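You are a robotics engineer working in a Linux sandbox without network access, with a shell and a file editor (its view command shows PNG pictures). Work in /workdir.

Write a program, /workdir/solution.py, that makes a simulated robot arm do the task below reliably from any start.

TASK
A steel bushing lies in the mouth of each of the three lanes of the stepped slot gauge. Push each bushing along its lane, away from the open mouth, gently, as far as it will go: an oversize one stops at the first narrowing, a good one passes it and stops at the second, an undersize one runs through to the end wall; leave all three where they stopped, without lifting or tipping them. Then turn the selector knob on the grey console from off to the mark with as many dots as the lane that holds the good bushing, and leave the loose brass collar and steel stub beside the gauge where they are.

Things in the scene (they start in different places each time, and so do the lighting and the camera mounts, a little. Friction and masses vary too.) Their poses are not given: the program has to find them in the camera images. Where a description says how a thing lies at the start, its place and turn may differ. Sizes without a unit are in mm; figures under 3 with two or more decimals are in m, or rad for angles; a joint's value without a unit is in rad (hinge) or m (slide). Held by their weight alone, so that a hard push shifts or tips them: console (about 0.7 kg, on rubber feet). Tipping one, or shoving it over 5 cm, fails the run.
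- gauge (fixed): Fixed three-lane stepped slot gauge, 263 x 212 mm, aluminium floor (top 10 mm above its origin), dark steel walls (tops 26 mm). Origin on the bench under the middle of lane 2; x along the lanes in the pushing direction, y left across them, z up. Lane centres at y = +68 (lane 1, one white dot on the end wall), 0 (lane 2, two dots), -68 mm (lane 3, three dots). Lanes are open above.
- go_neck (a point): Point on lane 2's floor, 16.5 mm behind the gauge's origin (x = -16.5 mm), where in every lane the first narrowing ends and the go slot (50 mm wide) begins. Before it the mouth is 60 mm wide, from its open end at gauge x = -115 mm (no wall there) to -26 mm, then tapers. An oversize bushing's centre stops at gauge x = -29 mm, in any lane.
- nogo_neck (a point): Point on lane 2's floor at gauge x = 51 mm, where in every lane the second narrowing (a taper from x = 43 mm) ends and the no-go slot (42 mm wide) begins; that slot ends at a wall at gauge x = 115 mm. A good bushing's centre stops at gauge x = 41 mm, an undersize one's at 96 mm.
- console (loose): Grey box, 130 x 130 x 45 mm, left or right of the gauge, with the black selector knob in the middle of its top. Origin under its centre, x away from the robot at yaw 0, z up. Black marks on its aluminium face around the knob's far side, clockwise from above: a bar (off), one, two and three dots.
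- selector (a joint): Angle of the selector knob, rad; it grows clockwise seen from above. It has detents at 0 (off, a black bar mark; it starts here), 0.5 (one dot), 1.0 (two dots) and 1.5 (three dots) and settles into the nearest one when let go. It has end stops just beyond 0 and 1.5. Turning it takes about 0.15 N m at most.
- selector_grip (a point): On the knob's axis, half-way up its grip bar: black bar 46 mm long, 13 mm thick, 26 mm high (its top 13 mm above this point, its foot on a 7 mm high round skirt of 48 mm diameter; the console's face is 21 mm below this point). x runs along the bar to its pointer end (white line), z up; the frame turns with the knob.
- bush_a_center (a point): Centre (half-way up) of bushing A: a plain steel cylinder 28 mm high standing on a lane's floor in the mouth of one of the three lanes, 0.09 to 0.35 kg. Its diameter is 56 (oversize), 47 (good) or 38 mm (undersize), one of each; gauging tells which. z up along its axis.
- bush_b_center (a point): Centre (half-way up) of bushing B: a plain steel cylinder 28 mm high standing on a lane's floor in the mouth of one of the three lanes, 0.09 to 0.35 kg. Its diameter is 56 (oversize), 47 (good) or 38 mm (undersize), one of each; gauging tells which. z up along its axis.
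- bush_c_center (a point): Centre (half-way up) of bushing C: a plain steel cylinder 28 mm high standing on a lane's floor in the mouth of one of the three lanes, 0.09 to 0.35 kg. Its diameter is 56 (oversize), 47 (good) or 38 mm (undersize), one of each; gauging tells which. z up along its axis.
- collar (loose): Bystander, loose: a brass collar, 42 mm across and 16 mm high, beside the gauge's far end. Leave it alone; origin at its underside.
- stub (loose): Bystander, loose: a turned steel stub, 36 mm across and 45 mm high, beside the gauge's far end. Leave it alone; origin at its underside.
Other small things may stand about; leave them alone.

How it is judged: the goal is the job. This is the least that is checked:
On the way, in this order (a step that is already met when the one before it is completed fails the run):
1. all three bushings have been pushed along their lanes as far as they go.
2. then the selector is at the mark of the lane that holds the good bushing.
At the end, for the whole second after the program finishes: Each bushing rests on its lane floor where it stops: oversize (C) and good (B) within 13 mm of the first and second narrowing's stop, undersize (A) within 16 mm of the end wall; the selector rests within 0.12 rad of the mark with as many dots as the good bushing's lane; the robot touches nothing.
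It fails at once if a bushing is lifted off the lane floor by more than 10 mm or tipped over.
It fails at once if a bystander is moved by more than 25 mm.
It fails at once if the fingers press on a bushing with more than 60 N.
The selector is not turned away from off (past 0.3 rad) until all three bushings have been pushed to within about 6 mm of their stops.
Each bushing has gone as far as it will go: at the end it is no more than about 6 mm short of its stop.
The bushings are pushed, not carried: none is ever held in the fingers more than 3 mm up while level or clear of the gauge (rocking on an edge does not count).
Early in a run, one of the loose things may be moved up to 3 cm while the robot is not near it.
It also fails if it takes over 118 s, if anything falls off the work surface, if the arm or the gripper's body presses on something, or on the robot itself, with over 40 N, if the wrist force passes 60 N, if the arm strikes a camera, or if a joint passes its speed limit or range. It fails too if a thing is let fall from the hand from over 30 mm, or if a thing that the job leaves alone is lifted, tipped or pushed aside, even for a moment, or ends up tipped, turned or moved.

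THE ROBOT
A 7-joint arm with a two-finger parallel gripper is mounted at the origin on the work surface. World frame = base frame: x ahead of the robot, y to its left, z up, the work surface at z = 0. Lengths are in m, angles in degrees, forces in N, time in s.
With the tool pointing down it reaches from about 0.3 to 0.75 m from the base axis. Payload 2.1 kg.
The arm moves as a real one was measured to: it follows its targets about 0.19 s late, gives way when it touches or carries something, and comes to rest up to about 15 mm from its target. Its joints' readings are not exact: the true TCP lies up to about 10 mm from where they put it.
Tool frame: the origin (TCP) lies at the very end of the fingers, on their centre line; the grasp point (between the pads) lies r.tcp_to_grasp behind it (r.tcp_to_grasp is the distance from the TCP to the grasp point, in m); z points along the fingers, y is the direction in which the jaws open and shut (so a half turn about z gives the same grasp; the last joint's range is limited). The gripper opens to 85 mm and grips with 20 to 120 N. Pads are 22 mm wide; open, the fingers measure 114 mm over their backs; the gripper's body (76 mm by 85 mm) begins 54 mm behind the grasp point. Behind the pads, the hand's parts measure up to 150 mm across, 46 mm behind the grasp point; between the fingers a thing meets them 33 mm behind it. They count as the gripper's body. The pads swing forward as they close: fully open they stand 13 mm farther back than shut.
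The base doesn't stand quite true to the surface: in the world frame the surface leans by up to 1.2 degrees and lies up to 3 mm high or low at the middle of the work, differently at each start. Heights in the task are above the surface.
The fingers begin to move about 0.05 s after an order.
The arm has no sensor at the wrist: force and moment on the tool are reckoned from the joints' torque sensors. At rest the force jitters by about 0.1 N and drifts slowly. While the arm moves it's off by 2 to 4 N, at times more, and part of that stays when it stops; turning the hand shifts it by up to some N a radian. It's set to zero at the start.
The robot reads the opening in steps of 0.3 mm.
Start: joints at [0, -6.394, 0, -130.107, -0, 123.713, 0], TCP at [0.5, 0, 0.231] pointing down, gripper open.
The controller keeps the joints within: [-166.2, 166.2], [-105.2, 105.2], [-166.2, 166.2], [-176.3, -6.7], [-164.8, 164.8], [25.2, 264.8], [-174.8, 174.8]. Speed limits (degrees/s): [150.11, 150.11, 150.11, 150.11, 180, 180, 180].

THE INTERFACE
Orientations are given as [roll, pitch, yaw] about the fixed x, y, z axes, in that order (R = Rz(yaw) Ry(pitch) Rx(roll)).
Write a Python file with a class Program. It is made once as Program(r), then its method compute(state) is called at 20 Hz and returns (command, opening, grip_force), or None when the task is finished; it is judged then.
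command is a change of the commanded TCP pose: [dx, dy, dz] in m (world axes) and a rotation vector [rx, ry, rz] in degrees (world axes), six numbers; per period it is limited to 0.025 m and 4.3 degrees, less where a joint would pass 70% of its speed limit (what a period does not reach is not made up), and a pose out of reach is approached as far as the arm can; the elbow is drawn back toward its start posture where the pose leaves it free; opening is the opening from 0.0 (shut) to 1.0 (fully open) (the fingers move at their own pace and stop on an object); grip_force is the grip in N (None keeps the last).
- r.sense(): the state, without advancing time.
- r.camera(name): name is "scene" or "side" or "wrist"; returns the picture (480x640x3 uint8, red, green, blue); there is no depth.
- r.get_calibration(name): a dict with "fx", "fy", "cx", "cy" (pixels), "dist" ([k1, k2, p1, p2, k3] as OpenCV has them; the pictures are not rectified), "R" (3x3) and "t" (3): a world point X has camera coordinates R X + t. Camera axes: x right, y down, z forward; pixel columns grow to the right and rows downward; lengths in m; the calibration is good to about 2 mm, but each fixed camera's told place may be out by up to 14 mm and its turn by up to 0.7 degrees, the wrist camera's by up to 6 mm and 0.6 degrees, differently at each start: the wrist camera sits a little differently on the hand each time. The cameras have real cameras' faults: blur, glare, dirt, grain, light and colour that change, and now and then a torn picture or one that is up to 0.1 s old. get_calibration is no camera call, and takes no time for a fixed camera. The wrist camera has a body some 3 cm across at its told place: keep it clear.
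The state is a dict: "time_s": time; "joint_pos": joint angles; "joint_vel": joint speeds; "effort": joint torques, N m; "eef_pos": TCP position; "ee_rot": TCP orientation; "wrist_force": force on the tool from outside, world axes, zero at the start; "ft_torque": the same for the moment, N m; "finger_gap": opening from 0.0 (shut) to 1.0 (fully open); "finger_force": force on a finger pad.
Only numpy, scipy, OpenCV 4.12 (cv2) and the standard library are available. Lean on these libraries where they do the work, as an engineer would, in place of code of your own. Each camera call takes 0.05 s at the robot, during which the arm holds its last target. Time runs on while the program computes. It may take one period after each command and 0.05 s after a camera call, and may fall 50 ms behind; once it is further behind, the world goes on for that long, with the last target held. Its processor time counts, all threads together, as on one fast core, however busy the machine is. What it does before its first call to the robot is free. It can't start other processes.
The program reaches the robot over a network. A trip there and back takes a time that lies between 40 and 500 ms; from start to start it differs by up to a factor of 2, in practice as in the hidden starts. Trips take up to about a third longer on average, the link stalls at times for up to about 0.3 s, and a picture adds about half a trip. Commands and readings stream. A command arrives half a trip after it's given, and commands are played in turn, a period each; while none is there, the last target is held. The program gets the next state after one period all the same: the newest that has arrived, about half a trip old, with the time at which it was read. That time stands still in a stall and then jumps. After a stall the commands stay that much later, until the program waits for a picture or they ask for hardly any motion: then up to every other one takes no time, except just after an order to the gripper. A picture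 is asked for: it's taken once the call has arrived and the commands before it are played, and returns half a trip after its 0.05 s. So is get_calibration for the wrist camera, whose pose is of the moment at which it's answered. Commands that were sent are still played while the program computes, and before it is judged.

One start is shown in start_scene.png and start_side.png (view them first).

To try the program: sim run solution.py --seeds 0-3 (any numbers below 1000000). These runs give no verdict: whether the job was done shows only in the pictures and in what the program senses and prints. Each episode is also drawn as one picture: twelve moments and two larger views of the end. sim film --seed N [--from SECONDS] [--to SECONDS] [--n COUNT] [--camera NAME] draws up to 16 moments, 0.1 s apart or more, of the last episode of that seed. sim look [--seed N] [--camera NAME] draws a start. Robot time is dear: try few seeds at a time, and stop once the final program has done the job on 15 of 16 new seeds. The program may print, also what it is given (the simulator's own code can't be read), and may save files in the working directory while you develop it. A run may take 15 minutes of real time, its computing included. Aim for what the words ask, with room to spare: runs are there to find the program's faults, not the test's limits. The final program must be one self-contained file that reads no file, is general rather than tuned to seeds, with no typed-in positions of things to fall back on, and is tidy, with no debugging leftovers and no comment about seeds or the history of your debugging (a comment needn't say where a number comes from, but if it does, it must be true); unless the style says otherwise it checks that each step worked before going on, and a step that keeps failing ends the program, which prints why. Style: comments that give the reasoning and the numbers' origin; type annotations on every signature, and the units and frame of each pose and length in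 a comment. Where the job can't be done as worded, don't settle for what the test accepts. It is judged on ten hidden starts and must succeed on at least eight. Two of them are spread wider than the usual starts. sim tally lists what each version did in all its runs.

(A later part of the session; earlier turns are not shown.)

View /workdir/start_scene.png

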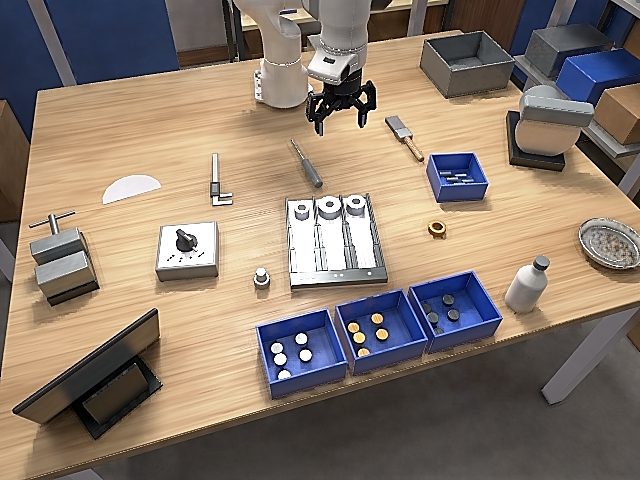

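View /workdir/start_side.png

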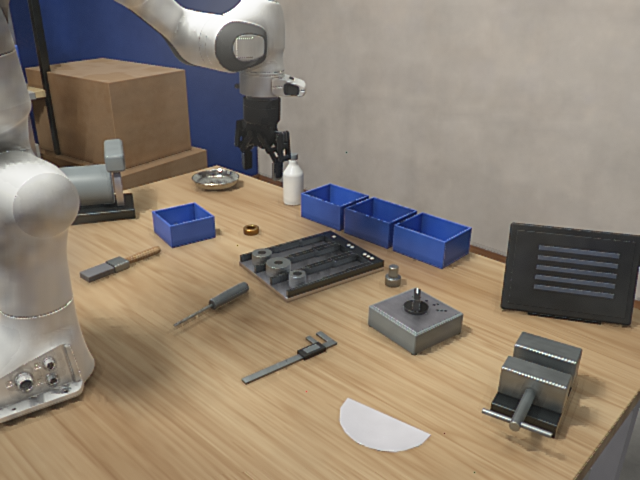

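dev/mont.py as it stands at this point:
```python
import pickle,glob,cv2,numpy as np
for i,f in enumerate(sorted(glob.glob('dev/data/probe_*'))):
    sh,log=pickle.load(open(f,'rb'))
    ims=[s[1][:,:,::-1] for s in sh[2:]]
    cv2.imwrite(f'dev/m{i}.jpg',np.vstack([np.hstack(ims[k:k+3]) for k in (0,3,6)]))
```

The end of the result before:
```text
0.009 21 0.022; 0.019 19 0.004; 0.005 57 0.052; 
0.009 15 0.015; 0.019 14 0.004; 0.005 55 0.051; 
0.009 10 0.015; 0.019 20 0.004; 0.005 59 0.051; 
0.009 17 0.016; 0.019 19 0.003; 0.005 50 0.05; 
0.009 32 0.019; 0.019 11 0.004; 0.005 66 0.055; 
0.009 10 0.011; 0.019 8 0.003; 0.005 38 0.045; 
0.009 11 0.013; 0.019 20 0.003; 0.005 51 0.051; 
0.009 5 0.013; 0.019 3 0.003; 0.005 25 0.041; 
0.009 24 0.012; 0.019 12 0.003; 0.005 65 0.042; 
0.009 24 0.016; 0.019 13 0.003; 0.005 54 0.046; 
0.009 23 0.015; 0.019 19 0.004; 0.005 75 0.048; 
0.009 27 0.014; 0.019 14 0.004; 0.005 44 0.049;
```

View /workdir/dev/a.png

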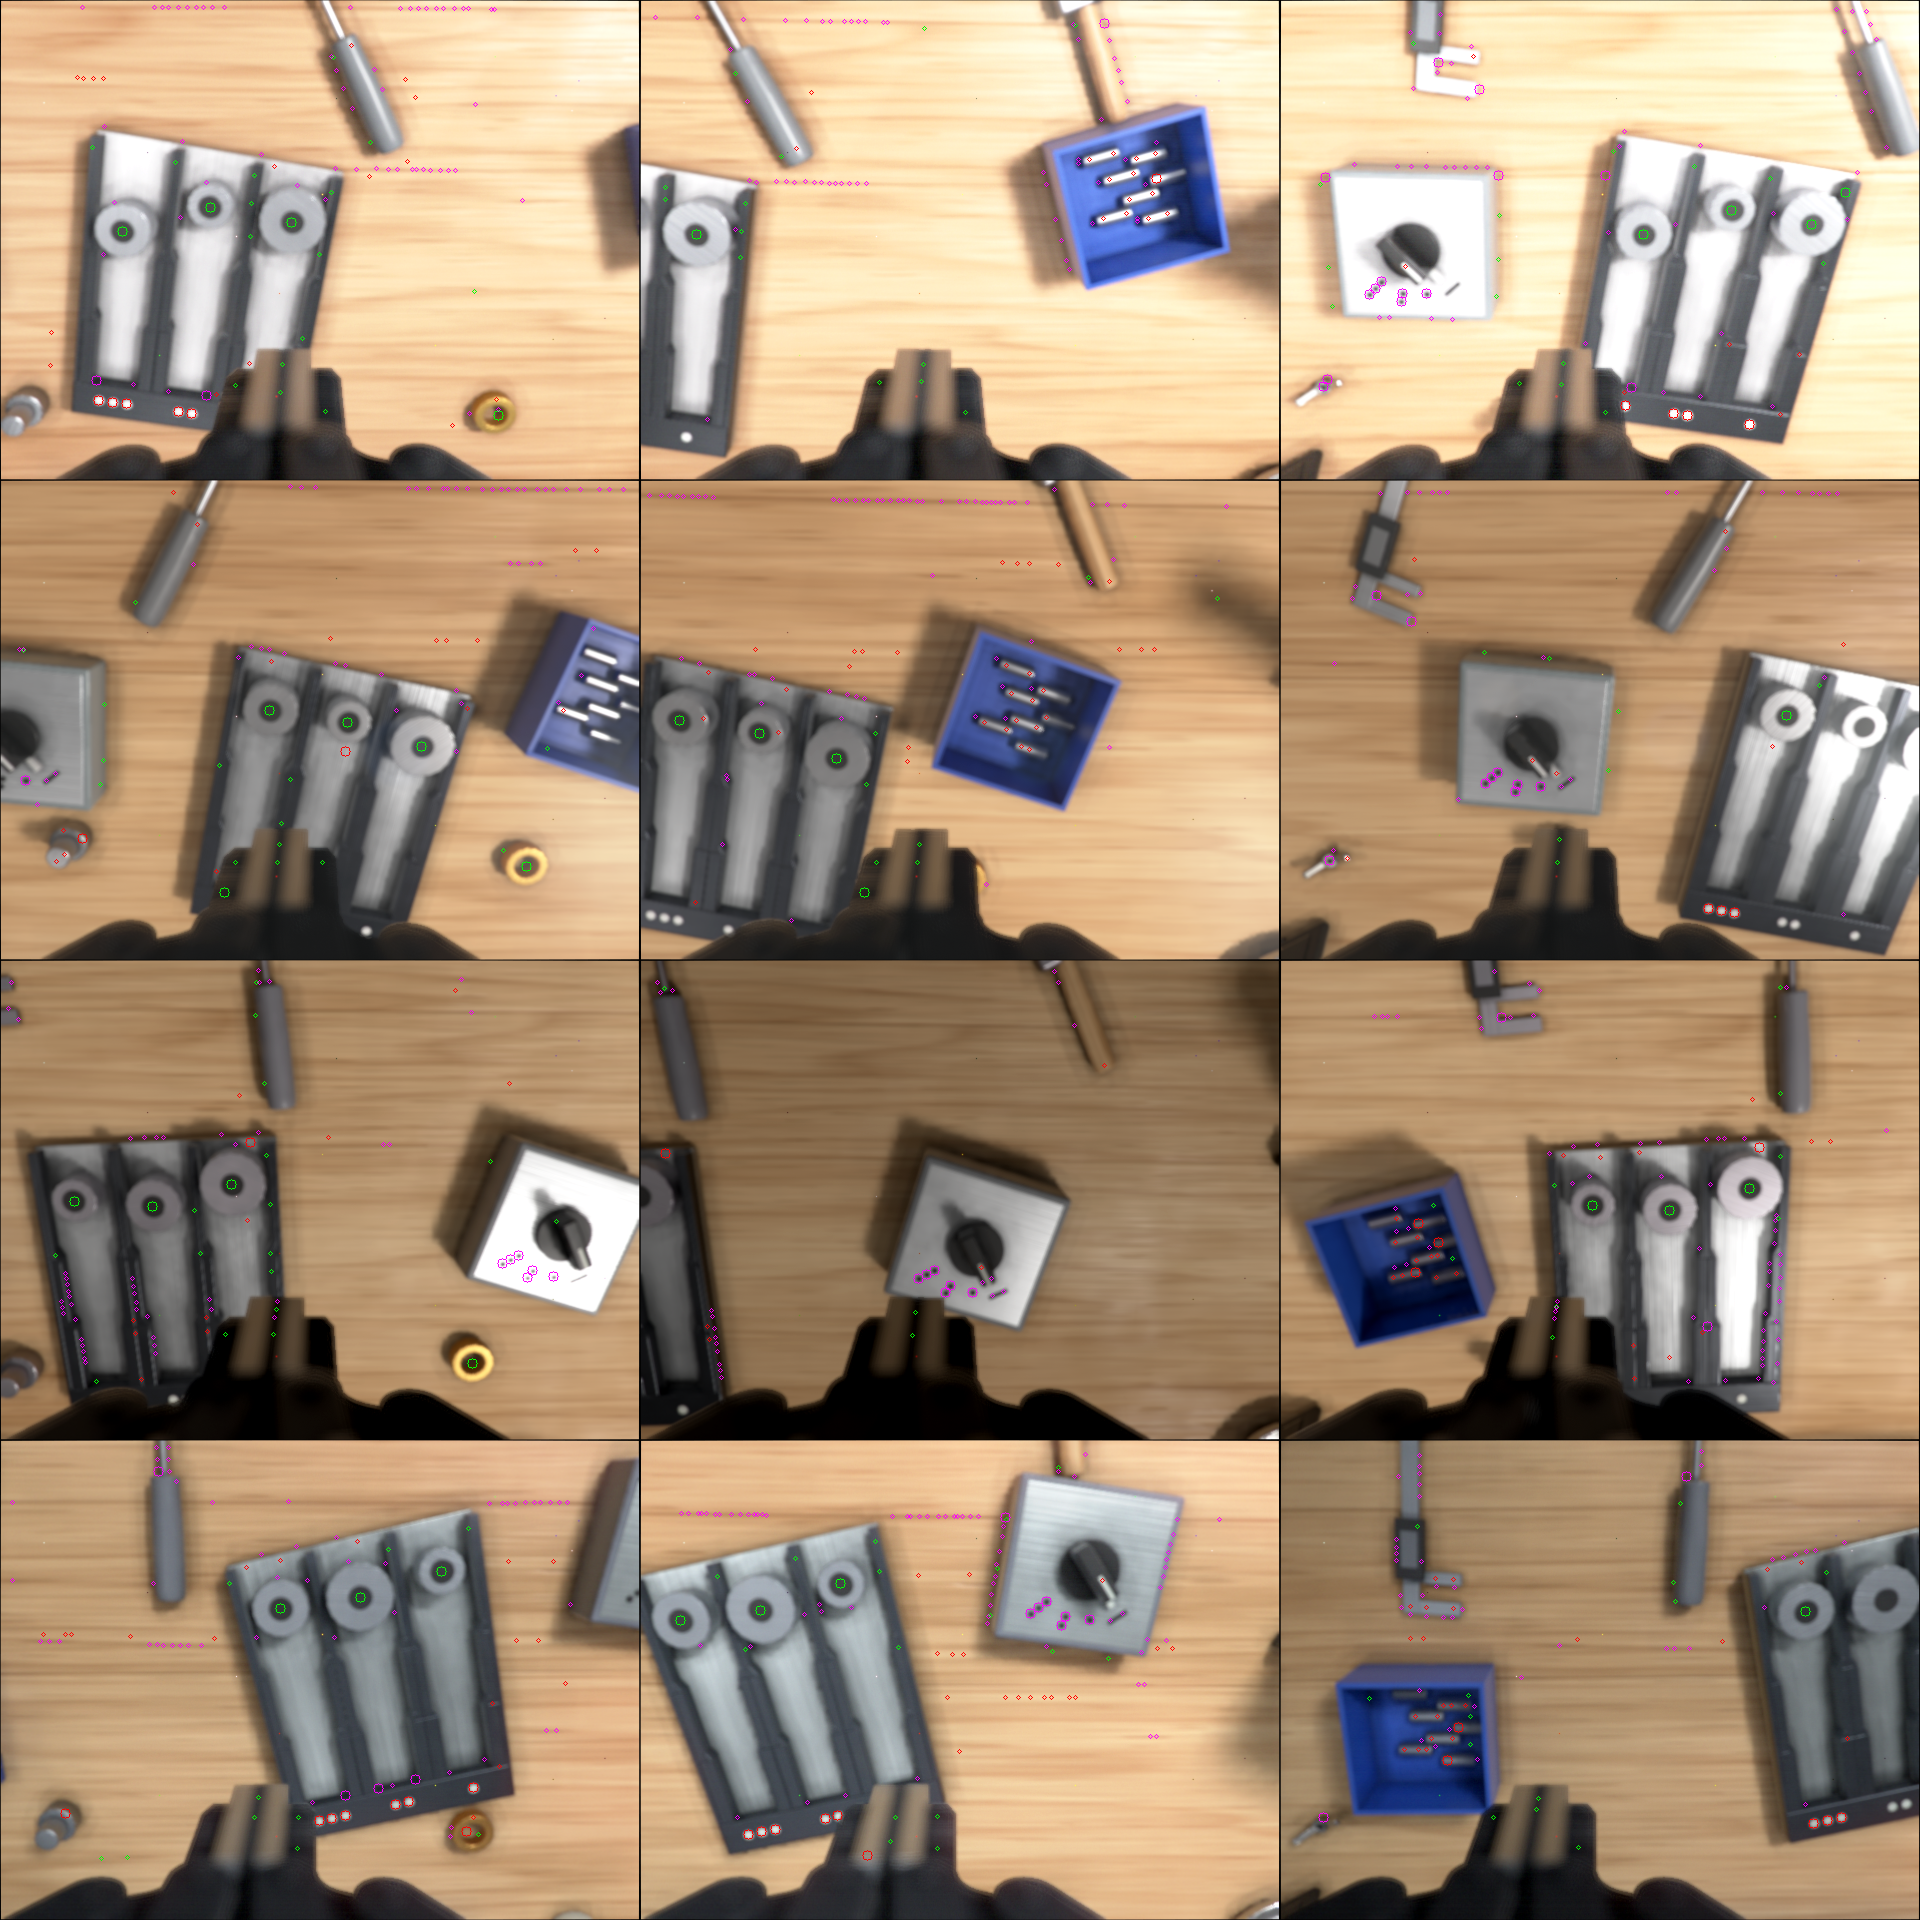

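```bash
cd /workdir; cat > solution.py <<'E'
"""Gauge three bushings in the stepped slot gauge, then dial the good one's lane."""
from __future__ import annotations

from collections import deque
from dataclasses import dataclass, replace
from itertools import permutations
from typing import Any, Generator, Sequence, TypeVar

import cv2
import numpy as np
from numpy.typing import ArrayLike
from scipy import ndimage
from scipy.optimize import least_squares
from scipy.spatial.transform import Rotation

Array = np.ndarray
T = TypeVar("T")
Steps = Generator[None, None, T]

LANE_Y = (0.068, 0.0, -0.068)
FLOOR_Z = 0.010
WALL_Z = 0.026
BUSH_TOP_Z = FLOOR_Z + 0.028
FACE_Z = 0.045
BAR_TOP_Z = FACE_Z + 0.034
DETENT = 0.5
PAD_HALF_WIDTH = 0.011

GAUGE_DOT_SIZE = 0.009
DIAL_DOT_SIZE = 0.005
BORE_SIZE = 0.019
GAUGE_DOTS = np.array([(0.130, y + 0.013 * (i - n / 2), WALL_Z)
                       for n, y in enumerate(LANE_Y) for i in range(n + 1)])
DIAL_DOTS = np.array([(r * np.cos(DETENT * n), -r * np.sin(DETENT * n), FACE_Z)
                      for n in (1, 2, 3) for r in (0.042, 0.050, 0.058)[:n]])

PUSH_Z = FLOOR_Z + 0.008
CLEAR_Z = BUSH_TOP_Z + 0.022
PUSH_LEAN = np.radians(3)


class StepFailed(Exception):
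    """A step did not work and cannot usefully be tried again."""


@dataclass(frozen=True)
class Grade:
    name: str
    radius: float
    stop_x: float


GRADES = (Grade("oversize", 0.028, -0.029), Grade("good", 0.0235, 0.041),
          Grade("undersize", 0.019, 0.096))


@dataclass(frozen=True)
class Pose:
    rot: Rotation
    pos: Array

    def __call__(self, points: ArrayLike) -> Array:
        return np.asarray(points) @ self.rot.as_matrix().T + self.pos

    def __mul__(self, other: Pose) -> Pose:
        return Pose(self.rot * other.rot, self(other.pos))

    def inv(self) -> Pose:
        return Pose(self.rot.inv(), -self.rot.inv().apply(self.pos))

    def nudged(self, change: Array) -> Pose:
        return self * Pose(Rotation.from_rotvec(change[3:]), change[:3])

    @property
    def yaw(self) -> float:
        return float(self.rot.as_euler("xyz")[2])


WORLD = Pose(Rotation.identity(), np.zeros(3))


def hand_down(pos: ArrayLike, yaw: float, lean: float = 0.0) -> Pose:
    return Pose(Rotation.from_euler("xyz", (np.pi, -lean, yaw)), np.array(pos, float))


@dataclass(frozen=True)
class View:
    image: Array
    intrinsics: Array
    carrier: Pose
    mount: Pose

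    def project(self, frame: Pose, points: ArrayLike) -> Array:
        rays = ((self.carrier * self.mount).inv() * frame)(points) @ self.intrinsics.T
        return rays[..., :2] / rays[..., 2:]

    def sample(self, frame: Pose, grid: Array) -> Array:
        pixels = self.project(frame, grid).astype(np.float32)
        return cv2.remap(self.image, pixels, None, cv2.INTER_LINEAR,
                         borderMode=cv2.BORDER_REPLICATE).astype(np.float32)

    def from_above(self, frame: Pose, corner: Array, size: ArrayLike, pitch: float) -> Array:
        cols, rows = (np.asarray(size) / pitch).astype(int)
        quad = np.float32([(0, 0, 0), (cols, 0, 0), (cols, rows, 0), (0, rows, 0)])
        warp = cv2.getPerspectiveTransform(
            np.float32(self.project(frame, corner + quad * pitch)), quad[:, :2].copy())
        return cv2.warpPerspective(self.image, warp, (cols, rows), borderMode=cv2.BORDER_REPLICATE)


@dataclass(frozen=True)
class Sighting:
    view: View
    pose: Pose
    marks: Array
    pixels: Array


def polar_grid(centre: ArrayLike, radii: Array, angles: Array) -> Array:
    spokes = np.c_[np.cos(angles), np.sin(angles), np.zeros_like(angles)]
    return np.asarray(centre) + spokes[:, None] * radii[:, None]


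def find_discs(view: View, frame: Pose, centre: ArrayLike, size: ArrayLike,
               diameter: float, bright: bool) -> Array:
    pitch = diameter / 9
    corner = np.asarray(centre) - np.r_[size, 0] / 2
    grey = np.float32(cv2.cvtColor(view.from_above(frame, corner, size, pitch), cv2.COLOR_RGB2GRAY))
    disc = ndimage.gaussian_filter(np.clip(5 - np.hypot(*np.mgrid[-7:8, -7:8]), 0, 1), 1)
    disc = np.float32(disc if bright else -disc)
    score = cv2.matchTemplate(grey, disc, cv2.TM_CCOEFF_NORMED)
    contrast = cv2.matchTemplate(grey, disc, cv2.TM_CCOEFF) / (disc.var() * disc.size)
    peaks = (score == cv2.dilate(score, np.ones((7, 7)))) & (score > 0.7) & (contrast > 12)
    cells = np.argwhere(peaks[1:-1, 1:-1]) + 1
    row, col = cells[np.argsort(-score[tuple(cells.T)])[:40]].T

    def vertex(before: Array, after: Array) -> Array:
        return 0.5 * (before - after) / (before + after - 2 * score[row, col] - 1e-9)

    x = col + 7 + vertex(score[row, col - 1], score[row, col + 1])
    y = row + 7 + vertex(score[row - 1, col], score[row + 1, col])
    return corner + pitch * np.c_[x, y, np.zeros_like(x)]


def find_pattern(view: View, marks: Array, discs: Array, tolerance: float) -> Sighting | None:
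    if len(discs) < len(marks) - 1:
        return None
    model, seen = marks[:, 0] + 1j * marks[:, 1], discs[:, 0] + 1j * discs[:, 1]
    best, best_cost = None, np.inf
    for a, b in ((0, 5), (1, 3)):
        turns = (seen[None] - seen[:, None]) / (model[b] - model[a])
        for i, j in np.argwhere(abs(abs(turns) - 1) < 0.08):
            gaps = abs((seen[i] + turns[i, j] * (model - model[a]))[:, None] - seen)
            hit = gaps.min(1) < tolerance
            cost = np.minimum(gaps.min(1), tolerance).sum()
            if hit.sum() >= len(marks) - 1 and cost < best_cost:
                found = discs[gaps.argmin(1)[hit]]
                rot = Rotation.from_euler("z", np.angle(turns[i, j]))
                pose = Pose(rot, (found - rot.apply(marks[hit])).mean(0))
                best, best_cost = Sighting(view, pose, marks[hit], view.project(WORLD, found)), cost
    return best


def find_gauge(view: View, near: Array, reach: float) -> Sighting | None:
    discs = find_discs(view, WORLD, (*near[:2], WALL_Z), (2 * reach, 2 * reach), GAUGE_DOT_SIZE, True)
    return find_pattern(view, GAUGE_DOTS, discs, 0.002)


def find_dial(view: View, near: Array, reach: float) -> Sighting | None:
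    discs = find_discs(view, WORLD, (*near[:2], FACE_Z), (2 * reach, 2 * reach), DIAL_DOT_SIZE, False)
    return find_pattern(view, DIAL_DOTS, discs, 0.0012)


def find_bores(view: View, gauge: Pose) -> Array | None:
    bores = []
    for y in LANE_Y:
        discs = find_discs(view, gauge, (0, y, BUSH_TOP_Z), (0.27, 0.07), BORE_SIZE, False)
        if not len(discs):
            return None
        bores.append(discs[0])
    return np.array(bores)


def grade_by_eye(views: Sequence[View], gauge: Pose, bores: Array) -> tuple[Grade, ...]:
    angles = np.linspace(0, 2 * np.pi, 72, endpoint=False)

    def rim_contrast(bore: Array, grade: Grade) -> float:
        rim = polar_grid(bore, grade.radius + np.array([-0.0015, 0.0015]), angles)
        return float(np.mean([np.log(2 + abs(np.diff(v.sample(gauge, rim).mean(2)))) for v in views]))

    scores = [{grade: rim_contrast(bore, grade) for grade in GRADES} for bore in bores]
    return max(permutations(GRADES), key=lambda order: sum(s[g] for s, g in zip(scores, order)))


def console_candidates(scene: View, gauge: Pose) -> list[Array]:
    pitch, corner = 0.004, np.array([-0.35, -0.55, FACE_Z])
    hsv = np.float32(cv2.cvtColor(scene.from_above(gauge, corner, (0.6, 1.1), pitch), cv2.COLOR_RGB2HSV))
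    radius = pitch * np.hypot(*np.mgrid[-15:16, -15:16])
    knob, face = np.float32(radius < 0.018), np.float32((radius > 0.038) & (radius < 0.058))
    darkness = 1 - (cv2.filter2D(hsv[..., 2], -1, knob / knob.sum())
                    / (cv2.filter2D(hsv[..., 2], -1, face / face.sum()) + 1))
    greyness = cv2.filter2D(np.float32(hsv[..., 1] < 0.6 * np.median(hsv[..., 1])), -1, face / face.sum())
    score = darkness * greyness ** 3
    score[abs(corner[1] + pitch * np.arange(len(score))) < 0.16] = 0
    cells = np.argwhere((score == ndimage.maximum_filter(score, 41)) & (score > 0))
    cells = cells[np.argsort(-score[tuple(cells.T)])[:3]]
    return [gauge(corner + pitch * np.array([col, row, 0])) for row, col in cells]


def read_selector(view: View, dial: Pose) -> float:
    angles = np.arange(-0.3, 1.8, 0.02)
    along = np.linspace(0.008, 0.019, 12)
    across = np.c_[np.sin(angles), np.cos(angles), np.zeros_like(angles)][:, None]
    line = polar_grid((0, 0, BAR_TOP_Z), along, -angles)
    left, middle, right = (view.sample(dial, line + off * across).mean(2) for off in (-0.004, 0, 0.004))
    return float(angles[np.argmax((middle - np.maximum(left, right)).mean(1))])


def calibrate(sightings: Sequence[Sighting], bores: Sequence[Array]) -> tuple[Pose, Pose, Array, float]:
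    bore_pixels = [s.view.project(s.pose, b) for s, b in zip(sightings, bores)]
    spread = np.r_[[0.004] * 3, np.radians([0.35] * 3), [0.05] * 3, np.radians([1, 1, 10]), [0.05] * 6]

    def unpack(x: Array) -> tuple[Pose, Pose, Array]:
        change = x * spread
        return (sightings[-1].view.mount.nudged(change[:6]), sightings[-1].pose.nudged(change[6:12]),
                bores[-1] + np.c_[change[12:].reshape(3, 2), np.zeros(3)])

    def misfit(x: Array) -> Array:
        mount, gauge, centres = unpack(x)
        return np.concatenate([
            replace(s.view, mount=mount).project(gauge, np.r_[s.marks, centres]) - np.r_[s.pixels, px]
            for s, px in zip(sightings, bore_pixels)]).ravel()

    x = least_squares(lambda x: np.r_[misfit(x) / 0.7, x], np.zeros(len(spread)), method="lm", ftol=1e-3).x
    return *unpack(x), float(np.sqrt(np.mean(misfit(x) ** 2)))


def refine(sighting: Sighting, normal: Array) -> Pose:
    lean = Rotation.from_rotvec(np.cross((0, 0, 1), normal))
    start = Pose(lean * sighting.pose.rot, sighting.pose.pos)

    def unpack(x: Array) -> Pose:
        return start.nudged(np.r_[x[:3], 0, 0, x[3]])

    return unpack(least_squares(
        lambda x: (sighting.view.project(unpack(x), sighting.marks) - sighting.pixels).ravel(),
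        np.zeros(4), method="lm", ftol=1e-3).x)


class Arm:
    def __init__(self, state: dict[str, Any]) -> None:
        self.states = deque([state], maxlen=40)
        self.goal = self.sent = self.pose
        self.trim = np.zeros(3)
        self.opening = 1.0
        self.lag = 0.7

    @property
    def state(self) -> dict[str, Any]:
        return self.states[-1]

    @property
    def pose(self) -> Pose:
        return Pose(Rotation.from_euler("xyz", self.state["ee_rot"], degrees=True),
                    np.array(self.state["eef_pos"]))

    @property
    def force(self) -> Array:
        return np.mean([s["wrist_force"] for s in list(self.states)[-2:]], axis=0)

    def observe(self, state: dict[str, Any]) -> None:
        if state["time_s"] > self.state["time_s"]:
            self.states.append(state)

    def command(self) -> Array:
        last, self.sent = self.sent, Pose(self.goal.rot, self.goal.pos + self.trim)
        return np.r_[self.sent.pos - last.pos, (self.sent.rot * last.rot.inv()).as_rotvec(degrees=True)]

    def pause(self, seconds: float) -> Steps[None]:
        for _ in range(round(seconds / PERIOD)):
            yield

    def rest(self) -> Steps[None]:
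        start = self.state["time_s"]
        while (waited := self.state["time_s"] - start) < self.lag + 1.0:
            if waited > self.lag and np.abs(self.state["joint_vel"]).max() < 0.4:
                return
            yield

    def move(self, target: Pose, speed: float = 0.25) -> Steps[None]:
        start = self.goal
        shift, turn = target.pos - start.pos, (target.rot * start.rot.inv()).as_rotvec()
        seconds = 0.3 + max(np.linalg.norm(shift) / speed, np.linalg.norm(turn) / np.radians(55))
        for u in np.linspace(0, 1, int(seconds / PERIOD) + 1)[1:]:
            share = u * u * (3 - 2 * u)
            self.goal = Pose(Rotation.from_rotvec(share * turn) * start.rot, start.pos + share * shift)
            yield

    def settle(self, tolerance: float) -> Steps[None]:
        yield from self.rest()
        for _ in range(round(3.0 / PERIOD)):
            error = self.goal.pos - self.pose.pos
            if np.linalg.norm(error[:2]) < tolerance:
                return
            self.trim += error * PERIOD * 0.7 / self.lag
            yield

    def slide(self, end: Array, speed: float, limit: float, zero: Array, wait: bool = True) -> Steps[bool]:
        start = self.goal.pos
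        length = np.linalg.norm(end - start)
        way = (end - start) / length
        for i in range(1, int(np.ceil((length / speed + self.lag * wait) / PERIOD)) + 1):
            if (zero - self.force) @ way > limit:
                return True
            error = self.goal.pos - self.pose.pos
            self.trim += (error - way * (error @ way)) * PERIOD * 0.7 / self.lag
            self.goal = Pose(self.goal.rot, start + way * min(length, i * PERIOD * speed))
            yield
        return False


PERIOD = 0.05


class Program:
    def __init__(self, r: Any) -> None:
        cv2.setNumThreads(1)
        self.robot = r
        self.arm = Arm(r.sense())
        self.steps = self.job()

    def compute(self, state: dict[str, Any]) -> tuple[Array, float, float] | None:
        self.arm.observe(state)
        try:
            next(self.steps)
        except StopIteration:
            return None
        return self.arm.command(), self.arm.opening, 30.0

    def job(self) -> Steps[None]:
        try:
            self.start_cameras()
            bores, grades = yield from self.survey()
            yield from self.touch_floor()
            for lane in range(3):
                yield from self.push(lane, bores[lane], grades[lane])
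            bores = yield from self.inspect()
            good = grades.index(GRADES[1]) + 1
            yield from self.select(good)
        except StepFailed as why:
            print(f"Stopped: {why}")

    def start_cameras(self) -> None:
        before = self.arm.state["time_s"]
        self.calibration = {name: self.robot.get_calibration(name) for name in ("scene", "wrist")}
        self.arm.observe(self.robot.sense())
        self.arm.lag = self.arm.state["time_s"] - before + 0.25
        told = {name: Pose(Rotation.from_matrix(c["R"]), np.array(c["t"])).inv()
                for name, c in self.calibration.items()}
        self.mounts = {"scene": told["scene"], "wrist": self.arm.pose.inv() * told["wrist"]}

    def picture(self, name: str) -> View:
        c = self.calibration[name]
        intrinsics = np.array([(c["fx"], 0, c["cx"]), (0, c["fy"], c["cy"]), (0, 0, 1)])
        image = self.robot.camera(name)
        self.arm.observe(self.robot.sense())
        return View(cv2.undistort(image, intrinsics, np.array(c["dist"])), intrinsics,
                    self.arm.pose if name == "wrist" else WORLD, self.mounts[name])

    def look_from(self, pose: Pose) -> Steps[View]:
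        yield from self.arm.move(pose)
        yield from self.arm.rest()
        return self.picture("wrist")

    def view_gauge(self, gauge: Pose, spot: ArrayLike, turn: float) -> Steps[tuple[Sighting, Array]]:
        for shift in ((0, 0, 0), (0, 0, 0), (0.03, 0.02, 0.03), (0, -0.04, 0.06)):
            view = yield from self.look_from(hand_down(gauge(np.add(spot, shift)), gauge.yaw + turn))
            sighting = find_gauge(view, gauge(GAUGE_DOTS[1]), 0.13)
            if sighting and (bores := find_bores(view, sighting.pose)) is not None:
                return sighting, bores
        raise StepFailed("the wrist camera does not see the lane dots and all three bushings")

    def survey(self) -> Steps[tuple[Array, tuple[Grade, ...]]]:
        above = self.arm.goal.pos + (0.02, 0, 0.17)
        for shift in ((0, 0, 0), (0.04, 0.12, 0), (0.04, -0.12, 0), (0.1, 0, 0)):
            view = yield from self.look_from(hand_down(above + shift, 0))
            if first := find_gauge(view, above + shift + (0.1, 0, 0), 0.3):
                break
        else:
            raise StepFailed("the gauge is not in view")
        looks = []
        for turn in np.radians((-55, 55)):
            looks.append((yield from self.view_gauge(first.pose, (-0.04, 0, 0.33), turn)))
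        looks.append((yield from self.view_gauge(first.pose, (-0.03, 0, 0.25), 0)))
        sightings, seen_bores = zip(*looks)
        mount, self.gauge, bores, misfit = calibrate(sightings, seen_bores)
        d = self.mounts["wrist"]
        print("cal", np.round((mount.pos - d.pos) * 1e3, 1), np.round((d.rot.inv() * mount.rot).as_rotvec(degrees=True), 2), self.gauge, np.round(bores * 1e3, 1).tolist(), misfit)
        self.mounts["wrist"] = mount
        grades = grade_by_eye([replace(s.view, mount=mount) for s in sightings], self.gauge, bores)
        print([g.name for g in grades])
        return bores, grades

    def touch_floor(self) -> Steps[None]:
        arm, gauge = self.arm, self.gauge
        arm.opening = 0.0
        yield from arm.move(hand_down(gauge((0.01, 0, CLEAR_Z - 0.01)), gauge.yaw, PUSH_LEAN))
        yield from arm.settle(0.003)
        zero = arm.force
        yield from arm.slide(gauge((0.01, 0, FLOOR_Z + 0.01)), 0.04, 8, zero, wait=False)
        if not (yield from arm.slide(gauge((0.01, 0, FLOOR_Z - 0.02)), 0.008, 7, zero)):
            raise StepFailed("no floor")
        self.lift = gauge.inv()(arm.pose.pos)[2] - FLOOR_Z
        print("lift", self.lift)
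        yield from arm.move(hand_down(gauge((0.01, 0, CLEAR_Z + self.lift)), gauge.yaw, PUSH_LEAN))

    def push(self, lane: int, bore: Array, grade: Grade) -> Steps[None]:
        arm, gauge = self.arm, self.gauge.nudged(np.r_[0, 0, self.lift, 0, 0, 0])
        behind = grade.radius + PAD_HALF_WIDTH
        x, y = bore[0] - behind - 0.010, (bore[1] + LANE_Y[lane]) / 2
        yield from arm.move(hand_down(gauge((x, y, CLEAR_Z)), gauge.yaw, PUSH_LEAN))
        yield from arm.settle(0.003)
        if (yield from arm.slide(gauge((x, y, PUSH_Z)), 0.035, 8, arm.force)):
            raise StepFailed("blocked")
        zero = arm.force
        end = grade.stop_x - behind
        hit = yield from arm.slide(gauge((end - 0.004, LANE_Y[lane], PUSH_Z)), 0.035, 10, zero, wait=False)
        hit2 = yield from arm.slide(gauge((end + 0.025, LANE_Y[lane], PUSH_Z)), 0.008, 10, zero)
        print(lane, hit, hit2, np.round((gauge.inv()(arm.pose.pos) - (end, LANE_Y[lane], PUSH_Z)) * 1e3, 1))
        x = gauge.inv()(arm.pose.pos)[0] - 0.015
        yield from arm.move(Pose(arm.goal.rot, gauge((x, LANE_Y[lane], PUSH_Z + 0.003))))
        yield from arm.move(Pose(arm.goal.rot, gauge((x - 0.005, LANE_Y[lane], CLEAR_Z))))

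    def inspect(self) -> Steps[Array]:
        self.arm.opening = 1.0
        sighting, bores = yield from self.view_gauge(self.gauge, (0.04, 0, 0.22), 0)
        pose = refine(sighting, self.gauge.rot.apply((0, 0, 1)))
        bores = find_bores(sighting.view, pose)
        print(pose, np.round(bores * 1e3, 1).tolist())
        return bores

    def view_dial(self, near: Array, yaw: float) -> Steps[tuple[Pose, float]]:
        for shift in ((0.03, 0, 0), (0.03, 0, 0), (0.05, 0.03, 0.03), (0.01, -0.04, 0.06)):
            spot = np.r_[near[:2], BAR_TOP_Z + 0.05] + Rotation.from_euler("z", yaw).apply(shift)
            view = yield from self.look_from(hand_down(spot, yaw))
            if sighting := find_dial(view, near, 0.1):
                dial = refine(sighting, self.gauge.rot.apply((0, 0, 1)))
                print("dial", dial, read_selector(view, dial))
                return dial, read_selector(view, dial)
        raise StepFailed("the wrist camera does not see the selector's marks")

    def select(self, mark: int) -> Steps[None]:
        arm = self.arm
        for spot in console_candidates(self.picture("scene"), self.gauge):
            view = yield from self.look_from(hand_down((*spot[:2], 0.22), 0))
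            if sighting := find_dial(view, spot, 0.15):
                break
        else:
            raise StepFailed("no console")
        print(spot, sighting.pose)
        dial, angle = yield from self.view_dial(sighting.pose.pos, sighting.pose.yaw)
        dial = dial.nudged(np.r_[0, 0, self.lift, 0, 0, 0])
        arm.opening = 0.5
        yield from arm.move(hand_down(dial((0, 0, BAR_TOP_Z + 0.015)), dial.yaw))
        yield from arm.settle(0.002)
        grip = dial((0, 0, BAR_TOP_Z - 0.018))
        if (yield from arm.slide(grip, 0.03, 8, arm.force)):
            raise StepFailed("blocked")
        yield from arm.settle(0.001)
        arm.opening = 0.0
        yield from arm.pause(arm.lag + 0.4)
        print("gap", arm.state["finger_gap"] * 85)
        yield from arm.move(hand_down(grip, dial.yaw - mark * DETENT))
        yield from arm.rest()
        print("turned", dial.yaw - arm.pose.yaw)
        arm.opening = 0.5
        yield from arm.pause(0.6)
        yield from arm.move(Pose(arm.goal.rot, dial((0, 0, BAR_TOP_Z + 0.03))))
        arm.opening = 1.0
        dial, angle = yield from self.view_dial(dial.pos, arm.goal.yaw)
E
cat > dev/tail.py <<'E'

# ---- development logging ----
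import pickle as _pk, time as _tm, builtins as _b, inspect as _in
Pose.__repr__=lambda s:f"{np.round(s.pos*1e3,1)}{np.round(s.rot.as_euler('xyz',degrees=True),2)}"
_P=Program
_cur=[None]
def print(*a): _b.print(f"[{_cur[0].arm.state['time_s']:.1f}]",*a)
def _pp(p): return (p.rot.as_matrix(),p.pos)
class Program(_P):
    def __init__(s,r):
        s._log=[]; s._pics=[]; _cur[0]=s; super().__init__(r)
    def _where(s):
        g=s.steps; n=[]
        while g is not None and hasattr(g,'gi_code'): n.append(g.gi_code.co_name); g=g.gi_yieldfrom
        return '/'.join(n[1:])
    def picture(s,n):
        v=super().picture(n); s._pics.append((n,s.arm.state['time_s'],v.image,v.intrinsics,_pp(v.carrier),_pp(v.mount))); return v
    def _dump(s):
        f='dev/data/run_%d.pkl'%(_tm.time()*1000); _b.print('LOG',f,'lag',round(s.arm.lag,2),'pics',len(s._pics))
        _pk.dump(dict(log=s._log,pics=s._pics,gauge=_pp(s.gauge) if getattr(s,'gauge',None) else None,lift=getattr(s,'lift',0)),open(f,'wb'))
    def compute(s,st):
        try: o=super().compute(st)
        except Exception: s._dump(); raise
        s._log.append((st,s.arm.goal.pos,s.arm.trim.copy(),s._where()))
        if o is None: s._dump()
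        return o
E
cat > dev/go.sh <<'E'
cd /workdir; cat solution.py dev/tail.py > dev/logged.py; sim run dev/logged.py --seeds $1 | tee dev/last.txt
python3 - <<'P'
import re,os
s=None
for l in open('dev/last.txt'):
    m=re.match(r'seed (\d+):',l)
    if m: s=m[1]
    m=re.search(r'LOG (\S+)',l)
    if m: os.rename(m[1],f'dev/data/s{s}.pkl')
P
E
cat > dev/t0.py <<'E'
import sys; sys.path.insert(0,'.')
from solution import *
import pickle,glob
Pose.__repr__=lambda s:f"{np.round(s.pos*1e3,1)}{np.round(s.rot.as_euler('xyz',degrees=True),2)}"
def mk(s):
    n,im,c,st,p=s
    K=np.array([[c['fx'],0,c['cx']],[0,c['fy'],c['cy']],[0,0,1]])
    return View(cv2.undistort(im,K,c['dist']),K,WORLD,Pose(Rotation.from_matrix(c['R']),c['t']).inv())
for f in sorted(glob.glob('dev/data/probe_*')):
    sh,_=pickle.load(open(f,'rb')); G=Pose(Rotation.identity(),np.array([.6,-.1,0])); print(f)
    for s in sh[2:9]:
        v=mk(s); g=find_gauge(v,s[4]+(.1,0,0),.3); d=find_dial(v,s[4],.3)
        if g:
            G=refine(g,(0,0,1)); b=find_bores(v,G); print('G',g.pose,G,np.round(v.project(G,g.marks)-g.pixels,1).tolist(), b is not None and [x.name for x in grade_by_eye([v],G,b)])
        if d:
            D=refine(d,(0,0,1)); print('D',d.pose,D,np.round(v.project(D,d.marks)-d.pixels,1).tolist(),read_selector(v,D))
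    print(np.round(console_candidates(mk(sh[0]),G),3).tolist())
E
python3 dev/t0.py
```

```text
dev/data/probe_1799216544751.pkl
G [577.1 -95.8   0. ][ 0.    0.   -9.37] [567.7 -91.   14.9][ 0.    0.   -9.37] [[-0.0, -0.0], [0.0, 0.0], [0.0, 0.0], [-0.0, -0.0], [-0.1, 0.0]] ['oversize', 'undersize', 'good']
D [ 519.4 -350.     0. ][ 0.    0.   41.24] [ 519.3 -349.6    0.7][ 0.    0.   41.02] [[-0.0, 0.0], [0.1, -0.0], [0.1, 0.1], [-0.4, 0.2], [0.1, -0.1], [0.2, -0.2]] -0.059999999999999776
D [ 522.9 -340.     0. ][ 0.   0.  42.1] [ 521.8 -339.1    2.2][ 0.    0.   41.99] [[0.0, 0.1], [0.0, 0.0], [0.1, 0.0], [-0.3, 0.1], [0.0, -0.1], [0.2, -0.1]] -0.01999999999999974
[[0.514, -0.327, 0.06], [0.5, -0.637, 0.06], [0.554, 0.307, 0.06]]
dev/data/probe_1799216546477.pkl
G [597.6  20.3   0. ][  0.   0. -12.] [601.3  22.   -5.5][  0.     0.   -11.98] [[0.0, -0.0], [-0.0, 0.0], [-0.1, -0.0], [0.1, -0.0], [-0.0, -0.0], [-0.0, 0.0]] False
D [ 531.1 -247.    -0. ][ 0.    0.   37.39] [ 536.2 -249.2  -12.9][ 0.    0.   37.33] [[0.0, -0.0], [0.0, -0.0], [-0.1, 0.1], [0.0, -0.1], [-0.0, 0.1], [0.1, -0.0]] -0.01999999999999974
[[0.531, -0.223, 0.039], [0.879, 0.321, 0.039], [0.832, 0.192, 0.039]]
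dev/data/probe_1799216548675.pkl
D [554.4 225.3   0. ][ 0.    0.   25.82] [560.9 231.  -15.1][ 0.    0.   25.77] [[0.1, 0.1], [0.0, -0.0], [-0.0, -0.2], [0.0, 0.2], [-0.0, -0.0], [-0.0, -0.0]] -0.03999999999999976
D [563.2 228.4   0. ][ 0.    0.   25.83] [565.9 228.4  -5.8][ 0.    0.   25.68] [[-0.0, 0.1], [0.1, 0.0], [0.1, -0.1], [-0.1, 0.1], [-0.0, 0.0], [0.0, -0.1]] -0.09999999999999981
[[0.518, -0.65, 0.045], [0.846, -0.546, 0.045], [0.558, 0.234, 0.045]]
dev/data/probe_1799216548731.pkl
G [525.7  62.6   0. ][ 0.    0.   13.55] [526.   62.6  -0.6][ 0.    0.   13.58] [[0.1, -0.0], [-0.0, 0.0], [-0.2, 0.0], [-0.3, -0.0], [0.3, -0.0], [0.1, -0.0]] ['undersize', 'oversize', 'good']
G [535.8  63.1  -0. ][ 0.    0.   13.33] [529.7  65.6  10.5][ 0.    0.   13.63] [[-0.4, -0.2], [0.4, 0.2], [0.2, 0.0], [-0.0, 0.0], [-0.2, -0.0]] ['undersize', 'oversize', 'good']
D [425.2 315.4   0. ][ 0.    0.   36.18] [427.5 317.6 -12.2][ 0.    0.   36.01] [[0.1, 0.2], [-0.1, -0.1], [-0.0, -0.2], [-0.1, 0.1], [-0.0, -0.0], [0.1, 0.0]] -0.0799999999999998
D [423.2 322.    0. ][ 0.   0.  36.1] [424.2 322.4  -4.9][ 0.    0.   36.48] [[0.2, 0.3], [-0.0, -0.2], [-0.1, -0.2], [-0.2, -0.0], [0.0, 0.1], [0.2, 0.1]] -0.0799999999999998
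[[0.428, 0.323, 0.055], [0.159, 0.175, 0.055], [0.551, 0.513, 0.055]]
```

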